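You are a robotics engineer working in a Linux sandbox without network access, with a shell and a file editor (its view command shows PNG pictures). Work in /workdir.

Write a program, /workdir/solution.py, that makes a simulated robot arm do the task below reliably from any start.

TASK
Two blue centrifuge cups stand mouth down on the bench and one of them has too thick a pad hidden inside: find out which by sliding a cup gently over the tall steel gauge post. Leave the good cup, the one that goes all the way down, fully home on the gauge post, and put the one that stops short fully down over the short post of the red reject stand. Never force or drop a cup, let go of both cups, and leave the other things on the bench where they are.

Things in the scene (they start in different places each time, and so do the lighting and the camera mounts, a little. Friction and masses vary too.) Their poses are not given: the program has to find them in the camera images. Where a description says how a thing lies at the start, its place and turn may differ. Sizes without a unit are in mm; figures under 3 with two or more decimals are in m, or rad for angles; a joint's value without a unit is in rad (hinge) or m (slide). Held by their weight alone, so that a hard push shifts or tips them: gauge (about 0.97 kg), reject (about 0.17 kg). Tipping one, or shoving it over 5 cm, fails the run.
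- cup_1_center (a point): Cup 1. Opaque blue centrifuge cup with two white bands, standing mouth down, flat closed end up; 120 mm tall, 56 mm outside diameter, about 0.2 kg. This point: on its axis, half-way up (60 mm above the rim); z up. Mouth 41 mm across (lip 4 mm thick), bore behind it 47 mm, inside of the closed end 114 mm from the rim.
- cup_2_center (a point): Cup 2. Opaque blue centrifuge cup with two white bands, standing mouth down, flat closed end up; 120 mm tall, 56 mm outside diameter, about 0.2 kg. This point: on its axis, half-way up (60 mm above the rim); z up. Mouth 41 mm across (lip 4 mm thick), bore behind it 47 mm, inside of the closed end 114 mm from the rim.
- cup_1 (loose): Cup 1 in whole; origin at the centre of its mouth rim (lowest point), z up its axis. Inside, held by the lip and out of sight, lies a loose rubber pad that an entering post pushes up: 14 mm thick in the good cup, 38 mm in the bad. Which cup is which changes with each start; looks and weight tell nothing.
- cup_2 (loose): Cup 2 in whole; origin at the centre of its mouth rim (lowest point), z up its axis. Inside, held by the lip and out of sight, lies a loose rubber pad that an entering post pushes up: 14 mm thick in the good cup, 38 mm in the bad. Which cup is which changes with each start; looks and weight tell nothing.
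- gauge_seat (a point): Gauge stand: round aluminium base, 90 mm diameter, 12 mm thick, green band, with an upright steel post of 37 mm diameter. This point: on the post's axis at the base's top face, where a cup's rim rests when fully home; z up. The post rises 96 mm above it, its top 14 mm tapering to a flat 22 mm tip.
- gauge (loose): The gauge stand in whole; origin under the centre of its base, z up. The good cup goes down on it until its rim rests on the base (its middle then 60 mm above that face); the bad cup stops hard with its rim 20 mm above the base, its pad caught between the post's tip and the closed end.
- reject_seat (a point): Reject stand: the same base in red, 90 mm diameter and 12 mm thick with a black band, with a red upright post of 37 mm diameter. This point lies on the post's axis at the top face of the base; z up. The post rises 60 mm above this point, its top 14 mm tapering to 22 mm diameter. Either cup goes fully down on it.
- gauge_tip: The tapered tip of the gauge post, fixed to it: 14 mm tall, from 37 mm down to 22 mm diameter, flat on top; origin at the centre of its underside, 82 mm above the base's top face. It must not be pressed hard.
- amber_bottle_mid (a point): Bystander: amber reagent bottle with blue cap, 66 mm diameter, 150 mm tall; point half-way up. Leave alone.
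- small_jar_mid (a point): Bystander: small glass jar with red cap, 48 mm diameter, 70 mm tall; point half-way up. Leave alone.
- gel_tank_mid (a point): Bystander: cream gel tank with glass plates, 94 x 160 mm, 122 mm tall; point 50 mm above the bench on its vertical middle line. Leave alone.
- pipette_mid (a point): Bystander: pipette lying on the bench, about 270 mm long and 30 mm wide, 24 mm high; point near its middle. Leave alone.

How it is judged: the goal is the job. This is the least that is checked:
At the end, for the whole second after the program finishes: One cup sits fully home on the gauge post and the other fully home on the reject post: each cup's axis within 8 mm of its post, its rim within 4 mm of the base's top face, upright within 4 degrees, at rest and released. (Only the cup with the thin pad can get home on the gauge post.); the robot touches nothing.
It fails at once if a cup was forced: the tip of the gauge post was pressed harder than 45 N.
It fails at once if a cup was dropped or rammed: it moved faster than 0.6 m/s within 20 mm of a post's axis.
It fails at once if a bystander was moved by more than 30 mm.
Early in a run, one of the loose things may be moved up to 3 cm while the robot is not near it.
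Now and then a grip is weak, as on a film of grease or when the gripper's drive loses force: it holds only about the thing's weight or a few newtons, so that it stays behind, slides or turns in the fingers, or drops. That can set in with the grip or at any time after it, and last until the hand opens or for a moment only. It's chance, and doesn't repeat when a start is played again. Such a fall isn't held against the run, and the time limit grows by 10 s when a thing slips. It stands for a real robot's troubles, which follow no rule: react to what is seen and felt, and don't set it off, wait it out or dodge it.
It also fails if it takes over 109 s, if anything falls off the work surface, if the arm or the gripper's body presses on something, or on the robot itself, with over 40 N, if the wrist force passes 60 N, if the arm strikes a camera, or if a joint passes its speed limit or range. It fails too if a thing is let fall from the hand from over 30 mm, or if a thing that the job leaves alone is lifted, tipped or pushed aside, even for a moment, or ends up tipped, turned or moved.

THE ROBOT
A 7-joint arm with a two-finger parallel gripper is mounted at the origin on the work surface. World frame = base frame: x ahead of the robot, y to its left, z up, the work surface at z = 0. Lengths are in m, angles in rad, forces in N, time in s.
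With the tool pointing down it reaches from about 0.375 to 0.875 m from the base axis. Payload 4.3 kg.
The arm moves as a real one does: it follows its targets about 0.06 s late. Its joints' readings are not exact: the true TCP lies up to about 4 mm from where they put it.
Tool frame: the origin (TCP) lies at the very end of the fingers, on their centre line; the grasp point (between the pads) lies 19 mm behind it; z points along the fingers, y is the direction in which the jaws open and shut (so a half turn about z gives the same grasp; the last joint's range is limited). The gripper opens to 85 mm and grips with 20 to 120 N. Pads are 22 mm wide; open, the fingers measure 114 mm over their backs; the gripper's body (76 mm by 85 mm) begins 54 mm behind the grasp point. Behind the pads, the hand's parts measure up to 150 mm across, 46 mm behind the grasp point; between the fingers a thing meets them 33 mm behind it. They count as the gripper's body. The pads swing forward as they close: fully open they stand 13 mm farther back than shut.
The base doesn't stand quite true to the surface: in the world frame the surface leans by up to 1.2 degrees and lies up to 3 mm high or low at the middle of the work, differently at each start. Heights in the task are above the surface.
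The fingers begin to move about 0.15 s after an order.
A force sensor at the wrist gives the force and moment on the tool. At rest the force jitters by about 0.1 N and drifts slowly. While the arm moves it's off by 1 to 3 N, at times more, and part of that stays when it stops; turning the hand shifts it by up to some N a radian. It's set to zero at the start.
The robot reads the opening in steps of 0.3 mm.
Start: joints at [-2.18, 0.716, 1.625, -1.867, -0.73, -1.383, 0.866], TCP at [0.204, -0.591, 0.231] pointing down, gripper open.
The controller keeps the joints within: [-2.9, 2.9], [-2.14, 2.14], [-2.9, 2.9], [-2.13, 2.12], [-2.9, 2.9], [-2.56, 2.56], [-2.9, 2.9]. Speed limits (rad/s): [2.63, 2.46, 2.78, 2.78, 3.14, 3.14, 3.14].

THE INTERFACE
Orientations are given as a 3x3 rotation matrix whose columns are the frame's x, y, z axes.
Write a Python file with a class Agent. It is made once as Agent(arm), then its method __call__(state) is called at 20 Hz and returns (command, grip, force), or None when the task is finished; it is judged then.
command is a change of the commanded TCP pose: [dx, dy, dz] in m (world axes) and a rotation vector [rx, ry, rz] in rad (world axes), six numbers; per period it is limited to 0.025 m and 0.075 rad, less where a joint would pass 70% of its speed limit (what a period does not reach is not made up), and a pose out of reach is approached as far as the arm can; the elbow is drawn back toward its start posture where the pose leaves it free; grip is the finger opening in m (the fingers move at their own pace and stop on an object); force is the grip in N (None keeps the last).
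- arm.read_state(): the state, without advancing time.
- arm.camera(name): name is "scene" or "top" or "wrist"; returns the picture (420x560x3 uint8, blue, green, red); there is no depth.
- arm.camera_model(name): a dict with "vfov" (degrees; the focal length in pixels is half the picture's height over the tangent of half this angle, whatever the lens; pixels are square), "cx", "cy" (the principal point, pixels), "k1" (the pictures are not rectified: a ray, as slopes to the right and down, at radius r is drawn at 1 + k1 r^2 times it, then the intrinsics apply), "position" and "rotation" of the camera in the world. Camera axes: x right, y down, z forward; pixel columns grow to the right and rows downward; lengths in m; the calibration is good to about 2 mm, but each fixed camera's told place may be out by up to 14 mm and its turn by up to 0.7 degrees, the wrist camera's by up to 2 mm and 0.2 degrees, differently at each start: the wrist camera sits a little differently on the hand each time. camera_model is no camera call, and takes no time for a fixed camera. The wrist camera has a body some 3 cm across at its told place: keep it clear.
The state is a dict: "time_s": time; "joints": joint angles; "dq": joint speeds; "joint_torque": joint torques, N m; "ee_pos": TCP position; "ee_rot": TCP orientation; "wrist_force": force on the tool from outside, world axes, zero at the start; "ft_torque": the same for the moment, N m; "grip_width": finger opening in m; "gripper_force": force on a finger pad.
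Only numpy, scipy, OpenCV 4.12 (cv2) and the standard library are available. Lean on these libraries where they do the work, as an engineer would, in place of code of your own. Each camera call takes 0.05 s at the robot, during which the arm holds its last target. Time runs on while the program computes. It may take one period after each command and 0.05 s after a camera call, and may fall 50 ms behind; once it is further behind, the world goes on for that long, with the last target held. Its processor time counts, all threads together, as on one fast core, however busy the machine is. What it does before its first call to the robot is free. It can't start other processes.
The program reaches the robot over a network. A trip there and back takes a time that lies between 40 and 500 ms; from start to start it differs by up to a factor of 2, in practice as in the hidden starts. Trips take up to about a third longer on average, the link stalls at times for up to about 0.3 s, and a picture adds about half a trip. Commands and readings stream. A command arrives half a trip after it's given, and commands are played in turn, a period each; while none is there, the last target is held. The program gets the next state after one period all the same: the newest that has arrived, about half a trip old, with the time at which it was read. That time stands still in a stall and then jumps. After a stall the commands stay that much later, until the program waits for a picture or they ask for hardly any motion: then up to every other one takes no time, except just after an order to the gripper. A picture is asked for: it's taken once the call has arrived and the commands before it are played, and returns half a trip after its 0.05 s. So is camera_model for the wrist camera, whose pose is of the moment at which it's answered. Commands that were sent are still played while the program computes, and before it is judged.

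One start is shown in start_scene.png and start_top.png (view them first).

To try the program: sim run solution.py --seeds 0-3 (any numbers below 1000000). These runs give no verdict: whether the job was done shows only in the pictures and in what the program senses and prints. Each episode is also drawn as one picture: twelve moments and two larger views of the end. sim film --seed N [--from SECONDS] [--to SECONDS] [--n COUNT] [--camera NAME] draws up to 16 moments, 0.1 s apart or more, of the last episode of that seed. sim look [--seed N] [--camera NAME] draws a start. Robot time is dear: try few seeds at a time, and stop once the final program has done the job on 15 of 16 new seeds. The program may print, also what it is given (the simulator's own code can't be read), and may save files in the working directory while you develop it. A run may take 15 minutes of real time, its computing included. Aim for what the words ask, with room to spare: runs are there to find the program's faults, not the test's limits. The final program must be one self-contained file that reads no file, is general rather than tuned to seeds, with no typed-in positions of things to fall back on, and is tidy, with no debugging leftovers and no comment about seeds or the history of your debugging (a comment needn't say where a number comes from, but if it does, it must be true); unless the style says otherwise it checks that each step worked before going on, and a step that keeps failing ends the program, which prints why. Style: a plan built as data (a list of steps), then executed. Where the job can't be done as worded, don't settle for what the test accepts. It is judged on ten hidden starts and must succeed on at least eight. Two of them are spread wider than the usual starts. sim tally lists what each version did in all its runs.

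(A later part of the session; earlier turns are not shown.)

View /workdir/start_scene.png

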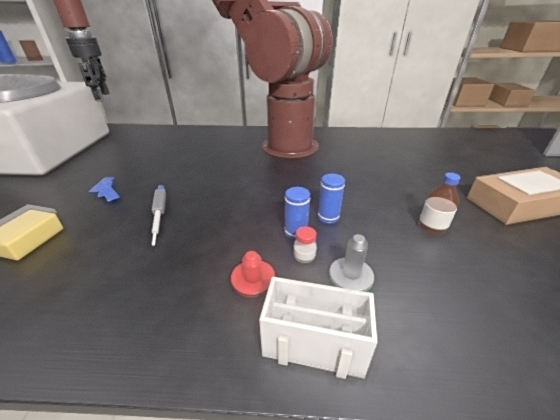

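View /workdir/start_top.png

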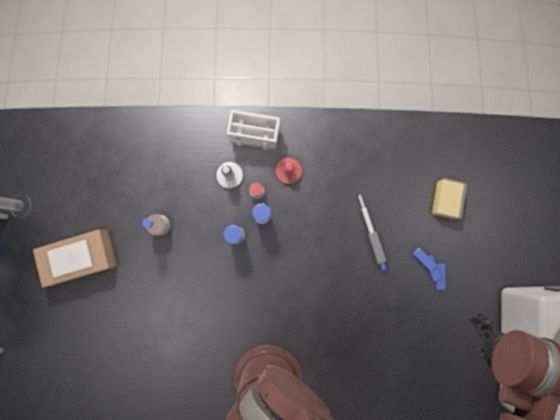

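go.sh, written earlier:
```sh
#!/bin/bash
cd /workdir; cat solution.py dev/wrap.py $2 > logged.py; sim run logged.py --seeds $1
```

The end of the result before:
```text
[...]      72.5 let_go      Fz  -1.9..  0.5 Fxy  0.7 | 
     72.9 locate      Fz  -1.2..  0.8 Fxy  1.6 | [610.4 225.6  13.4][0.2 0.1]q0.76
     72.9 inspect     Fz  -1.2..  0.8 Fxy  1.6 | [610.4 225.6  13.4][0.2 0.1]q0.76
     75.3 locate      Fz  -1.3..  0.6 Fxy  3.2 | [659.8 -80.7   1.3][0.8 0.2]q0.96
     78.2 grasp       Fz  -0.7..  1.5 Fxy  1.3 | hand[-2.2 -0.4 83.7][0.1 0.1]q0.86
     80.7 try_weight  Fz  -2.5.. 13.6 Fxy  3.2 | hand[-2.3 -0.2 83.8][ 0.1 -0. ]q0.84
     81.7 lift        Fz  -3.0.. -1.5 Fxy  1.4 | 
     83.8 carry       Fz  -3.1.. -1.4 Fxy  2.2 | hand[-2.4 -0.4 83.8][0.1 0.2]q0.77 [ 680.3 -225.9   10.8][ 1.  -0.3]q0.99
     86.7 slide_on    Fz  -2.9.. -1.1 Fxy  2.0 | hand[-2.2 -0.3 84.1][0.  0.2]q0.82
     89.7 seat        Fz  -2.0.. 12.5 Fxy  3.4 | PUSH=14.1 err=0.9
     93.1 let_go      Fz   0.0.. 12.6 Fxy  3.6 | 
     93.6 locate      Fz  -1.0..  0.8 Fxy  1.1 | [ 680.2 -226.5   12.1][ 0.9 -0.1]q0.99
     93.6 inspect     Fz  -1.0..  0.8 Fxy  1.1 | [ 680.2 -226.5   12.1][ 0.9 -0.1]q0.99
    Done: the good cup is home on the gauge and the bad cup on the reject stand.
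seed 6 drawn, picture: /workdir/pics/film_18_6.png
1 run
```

```bash
cd /workdir; sim film --seed 6 --from 11 --to 51 --n 16; dev/go.sh 7-9 dev/i1.py
```

```text
picture: /workdir/pics/part_1_6.png
seed 7: stopped at 65.08 s: the force at the wrist passed 60 N (65.08 s, 0.44 s of it while the program computed)
  peaks (forces smoothed over 0.04 s; joint_speed as a share of its limit): {'wrist_N': 61.05, 'joint_speed': 0.5}
  printed:
      0.0 survey      Fz   0.0..  0.0 Fxy  0.0 | 
      0.1 locate      Fz  -1.2..  0.8 Fxy  3.0 | [ 572.1 -109.2   -3.3][-0.4 -0.6]q0.97
    /workdir/dev/runs/9656373901.pkl
      4.0 grasp       Fz  -0.5..  1.6 Fxy  2.2 | hand[ 0.6 -1.3 81.1][-0.2  0.2]q0.86
      6.4 try_weight  Fz  -2.5.. 18.9 Fxy  5.4 | hand[ 0.4 -1.4 81.2][-0.2  0.2]q0.86
      7.4 lift        Fz  -3.4.. -1.3 Fxy  1.2 | 
    INJECT at 10.4583
      9.6 carry       Fz  -2.5..  0.6 Fxy  2.1 | 
    At 11.3 s carry(first cup, gauge) failed: the cup slipped out of the fingers. Planning again.
     11.3 search      Fz  -2.5..  2.4 Fxy  1.2 | 
     13.8 locate_lying Fz  -3.3..  2.5 Fxy  1.2 | [ 569.5 -199.1   19.2][-53.6  20.1]q1.00 mouth[148.8 168.6] [ 456.7 -157.2   20.5][ 53.7 -19.9]q0.73
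     16.5 grasp_lying Fz  -1.2..  0.8 Fxy  1.6 | 
     35.7 let_go      Fz  -1.8..  0.0 Fxy  0.9 | 
     20.3 lay_in_the_clear Fz  -3.1..  7.6 Fxy  2.4 | 
     36.1 grasp_slanted Fz  -0.7..  4.2 Fxy  1.7 | 
     39.5 stand_up    Fz  -2.9..  4.2 Fxy  1.2 | hand[-72.5   0.8  57.6][39.8 -1.1]q0.71 PUSH=5.5 err=0.5
     49.4 let_go      Fz  -2.4.. -0.1 Fxy  0.5 | 
     49.8 locate      Fz  -0.9..  1.1 Fxy  1.5 | [ 390.3 -202.6   -2.9][-0.5 -0.4]q0.94
     53.0 grasp       Fz  -0.9..  6.6 Fxy  2.0 | hand[ 1.  -1.4 83.4][-0.1  0.1]q0.80
     55.5 try_weight  Fz  -2.7.. 15.4 Fxy  2.2 | hand[ 1.  -1.2 83.6][-0.2 -0. ]q0.79
     56.4 lift        Fz  -2.9.. -1.4 Fxy  1.3 | 
     58.6 carry       Fz  -2.9.. -0.7 Fxy  1.8 | hand[ 1.1 -1.2 83.5][-0.1 -0.1]q0.88 [ 633.2 -215.7    9.6][-0.3 -0.6]q1.00
     63.0 slide_on    Fz  -3.0.. -1.4 Fxy  1.4 | 
seed 8: ran (28.32 s, 0.26 s of it while the program computed)
  peaks (forces smoothed over 0.04 s; joint_speed as a share of its limit): {'wrist_N': 15.74, 'joint_speed': 0.49}
  printed:
      0.0 survey      Fz   0.0..  0.0 Fxy  0.0 | 
      0.1 locate      Fz  -0.8..  0.9 Fxy  2.2 | [468.3 -96.1  -3.1][0.4 0.4]q0.97
    /workdir/dev/runs/9654125747.pkl
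      4.1 grasp       Fz  -0.9..  0.9 Fxy  1.1 | hand[-0.4 -1.4 81.1][0.  0.2]q0.83
      6.5 try_weight  Fz  -3.2.. 21.0 Fxy  2.8 | hand[-0.3 -1.4 81.2][-0.1  0.2]q0.83
      7.4 lift        Fz  -3.7.. -1.8 Fxy  1.4 | 
    INJECT at 10.5333
      9.6 carry       Fz  -3.7..  0.2 Fxy  2.3 | 
    At 11.3 s carry(first cup, gauge) failed: the cup slipped out of the fingers. Planning again.
     11.3 search      Fz  -1.7..  2.5 Fxy  1.9 | 
     13.9 locate_lying Fz  -1.1..  1.0 Fxy  1.5 | 
    At 16.7 s locate_lying(first cup) failed: the cup is not lying where it was expected. Planning again.
     16.7 search      Fz  -0.8..  2.1 Fxy  2.5 | 
     18.6 locate_lying Fz  -1.3..  1.8 Fxy  2.7 | [325.4  10.7  37.9][55.8 12.8]q0.13 [278.7  -5.8  -0.6][52.7 22.2]q0.09 [314.4  40.2 111.6][57.3 -1. ]q0.01
    At 21.2 s locate_lying(first cup) failed: the cup is not lying where it was expected. Planning again.
     21.2 search      Fz  -1.3..  1.1 Fxy  1.7 | 
     23.9 locate_lying Fz  -1.3..  0.7 Fxy  2.0 | 
    Giving up: locate_lying(first cup) failed 3 times, last because the cup is not lying where it was expected.
seed 9: ran (102.36 s, 0.47 s of it while the program computed)
  peaks (forces smoothed over 0.04 s; joint_speed as a share of its limit): {'wrist_N': 20.19, 'joint_speed': 0.58}
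  printed:
      0.0 survey      Fz   0.0..  0.0 Fxy  0.0 | 
      0.1 locate      Fz  -0.9..  0.7 Fxy  2.8 | [450.2  17.4  -0.6][0.8 0.9]q0.85
    /workdir/dev/runs/9658065287.pkl
      4.6 grasp       Fz  -1.1..  0.5 Fxy  0.8 | hand[-1.4  0.2 82.9][0.2 0. ]q0.83
      7.0 try_weight  Fz  -2.7.. 26.1 Fxy  2.6 | hand[-1.3  0.1 83. ][0.2 0. ]q0.83
      7.9 lift        Fz  -3.5.. -1.5 Fxy  1.0 | 
    INJECT at 11.025
     10.1 carry       Fz  -3.6..  0.5 Fxy  1.7 | 
    At 11.8 s carry(first cup, gauge) failed: the cup slipped out of the fingers. Planning again.
     11.8 search      Fz  -2.8..  1.6 Fxy  1.2 | 
     14.5 locate_lying Fz  -1.5..  0.9 Fxy  2.1 | [559.2 -54.6  24.7][-12.3  56. ]q0.82 mouth[211.6 207.6] [559.3 -54.6  24.6][-12.3  56. ]q0.81
     17.7 grasp_lying Fz  -0.7..  0.7 Fxy  1.9 | 
     30.6 let_go      Fz  -1.7..  6.3 Fxy  2.4 | 
     21.0 lay_in_the_clear Fz  -3.4..  7.2 Fxy  2.4 | 
     31.0 grasp_slanted Fz  -0.9..  0.3 Fxy  1.5 | 
     34.4 stand_up    Fz  -3.4..  6.0 Fxy  1.6 | hand[-78.5  -0.1  53.3][42.2 -0.1]q0.61 PUSH=6.7 err=-0.7
     43.9 let_go      Fz  -2.8.. -0.5 Fxy  0.6 | 
     44.3 locate      Fz  -1.6..  0.4 Fxy  1.3 | [501.9 -23.4  -1.3][0.6 0.5]q0.93
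     47.9 grasp       Fz  -1.0..  1.3 Fxy  1.2 | hand[ 0.6  0.  82.4][-0.2  0.1]q0.88
     50.2 try_weight  Fz  -2.7.. 13.5 Fxy  3.9 | hand[ 0.7  0.2 82.4][-0.2  0. ]q0.87
     51.2 lift        Fz  -3.4.. -1.7 Fxy  1.0 | 
     53.4 carry       Fz  -3.5.. -0.7 Fxy  3.0 | hand[ 0.7  0.1 82.6][-0.3  0. ]q0.71 [690.8 -78.7   8.8][0.5 0.7]q1.00
     56.4 slide_on    Fz  -2.9.. -1.1 Fxy  1.6 | hand[ 0.7  0.1 82.6][-0.3  0.1]q0.71
     59.1 gauge_depth Fz  -2.6..  9.0 Fxy  2.8 | PUSH=11.0 err=0.3 hand[ 0.7 -0.1 82.6][-0.3  0.2]q0.76
     63.4 lift        Fz  -3.2.. -1.4 Fxy  1.5 | 
     65.4 carry       Fz  -3.2.. -1.3 Fxy  3.0 | hand[ 0.5  0.2 82.6][-0.3 -0. ]q0.79 [560.6 237.9   7. ][0.5 0.4]q1.00
     68.5 slide_on    Fz  -3.2.. -1.2 Fxy  1.5 | hand[ 0.5  0.1 82.6][-0.3  0. ]q0.78
     71.4 seat        Fz  -2.6.. 12.1 Fxy  2.9 | PUSH=14.3 err=0.5
     75.0 let_go      Fz  -0.5.. 12.1 Fxy  3.0 | 
     75.4 locate      Fz  -1.2..  0.4 Fxy  1.6 | [560.5 237.7   6.5][0.4 0.5]q0.99
     75.4 inspect     Fz  -1.2..  0.4 Fxy  1.6 | [560.5 237.7   6.5][0.4 0.5]q0.99
     77.5 locate      Fz  -1.8..  0.6 Fxy  2.3 | [618.2 107.3  -6.4][0.4 0.5]q0.92
     80.1 grasp       Fz  -1.4..  1.4 Fxy  3.4 | hand[ 0.7  0.4 80.3][-0.1 -0. ]q0.81
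     82.5 try_weight  Fz  -3.1..  6.6 Fxy  2.1 | hand[ 0.7  0.4 80.2][-0.1 -0. ]q0.80
     83.4 lift        Fz  -3.1.. -1.8 Fxy  1.5 | 
     85.7 carry       Fz  -3.4.. -1.2 Fxy  3.2 | hand[ 1.   0.3 80.3][-0.2  0. ]q0.79 [691.1 -79.3   8.7][0.5 0.7]q1.00
     88.8 slide_on    Fz  -3.4.. -1.1 Fxy  1.9 | hand[ 1.   0.3 79.9][-0.1 -0. ]q0.72
     91.6 gauge_depth Fz  -2.5.. -1.4 Fxy  1.1 | PUSH=0.0 err=-2.4 hand[ 1.1  0.1 80.1][-0.2  0.1]q0.76
     95.2 seat        Fz  -2.5.. 20.1 Fxy  4.6 | PUSH=22.1 err=-1.6
     97.7 let_go      Fz  -0.4.. 19.8 Fxy  4.6 | 
     98.1 locate      Fz  -1.5..  0.3 Fxy  1.4 | [691.8 -79.8   6.8][0.3 0.8]q0.85
     98.1 inspect     Fz  -1.5..  0.3 Fxy  1.4 | [691.8 -79.8   6.8][0.3 0.8]q0.85
    Done: the good cup is home on the gauge and the bad cup on the reject stand.
seed 7 drawn, picture: /workdir/pics/film_21_7.png
seed 8 drawn, picture: /workdir/pics/film_21_8.png
seed 9 drawn, picture: /workdir/pics/film_21_9.png
3 run
```

View /workdir/pics/part_1_6.png

View /workdir/pics/film_21_8.png

```bash
cd /workdir/dev; python3 - <<'E'
import pickle,cv2,numpy as np
out=[]
for r in ('9328073483','9658065287','9654125747'):
    L=pickle.load(open(f'runs/{r}.pkl','rb'))
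    ims=[s for s in L['shots'] if s[0] in('search','locate_lying','stand_up')][:4]
    print([(s[0],s[3]['ee_pos'].round(3)) for s in ims])
    ims=[s[1] for s in ims]; ims+=[0*ims[0]]*(4-len(ims)); out.append(np.hstack(ims))
cv2.imwrite('../m1.png',np.vstack(out))
E
```

View /workdir/m1.png

View /workdir/pics/film_21_7.png

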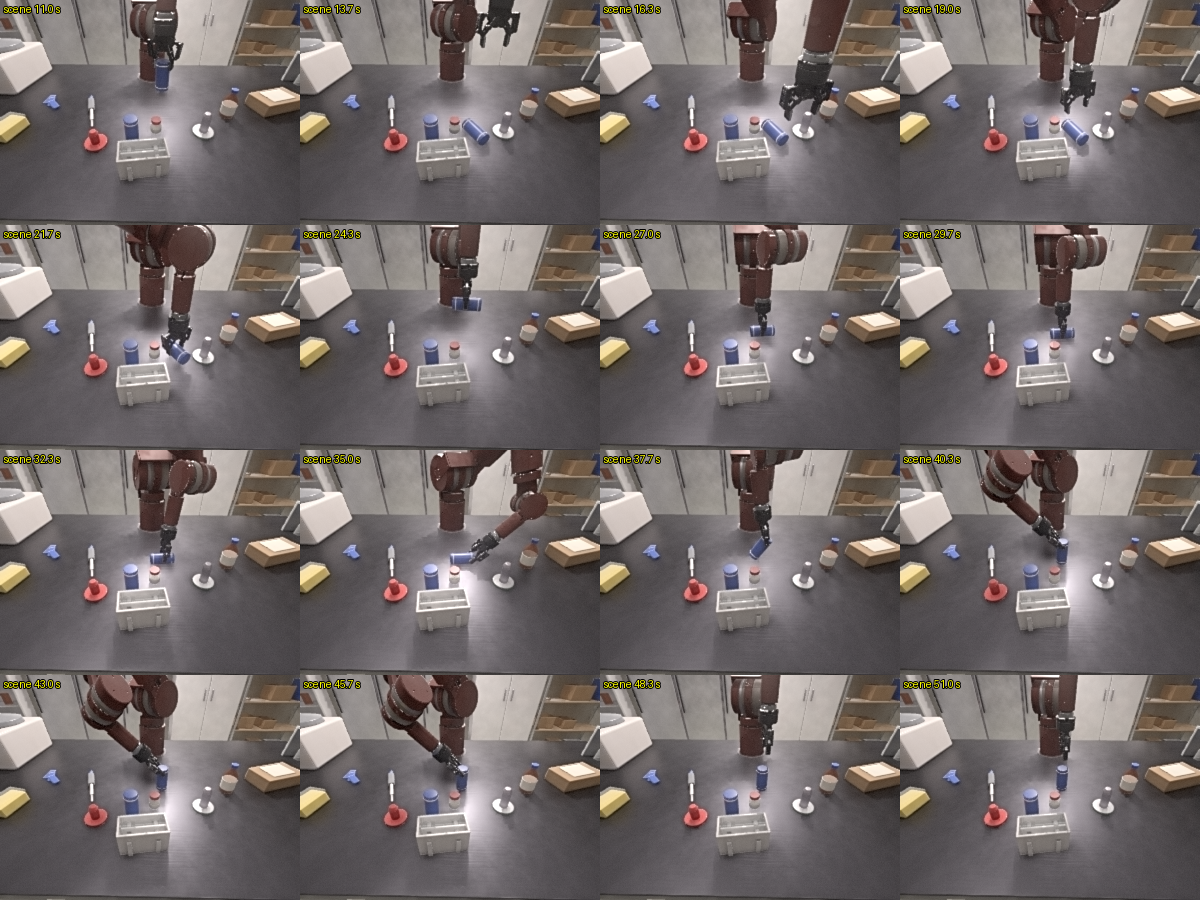

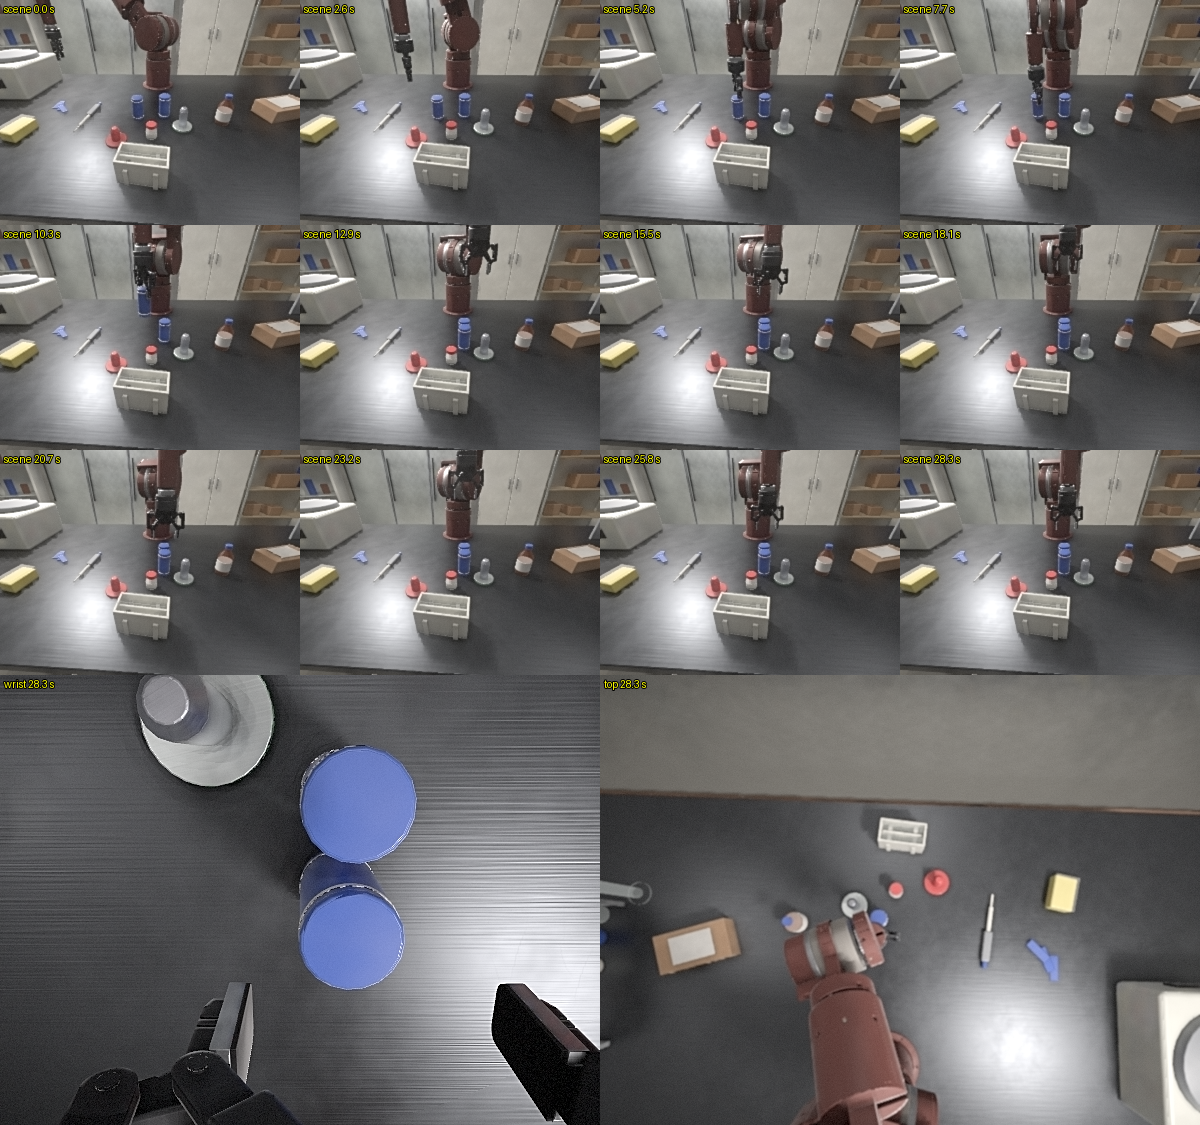

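```text
[('search', array([0.524, 0.147, 0.33 ])), ('locate_lying', array([0.755, 0.14 , 0.196])), ('stand_up', array([0.468, 0.058, 0.132]))]
[('search', array([ 0.608, -0.124,  0.33 ])), ('locate_lying', array([0.531, 0.067, 0.195])), ('stand_up', array([ 0.501, -0.016,  0.128]))]
[('search', array([0.486, 0.073, 0.33 ])), ('search', array([0.486, 0.073, 0.33 ])), ('locate_lying', array([0.454, 0.04 , 0.195])), ('search', array([0.335, 0.04 , 0.33 ]))]
```

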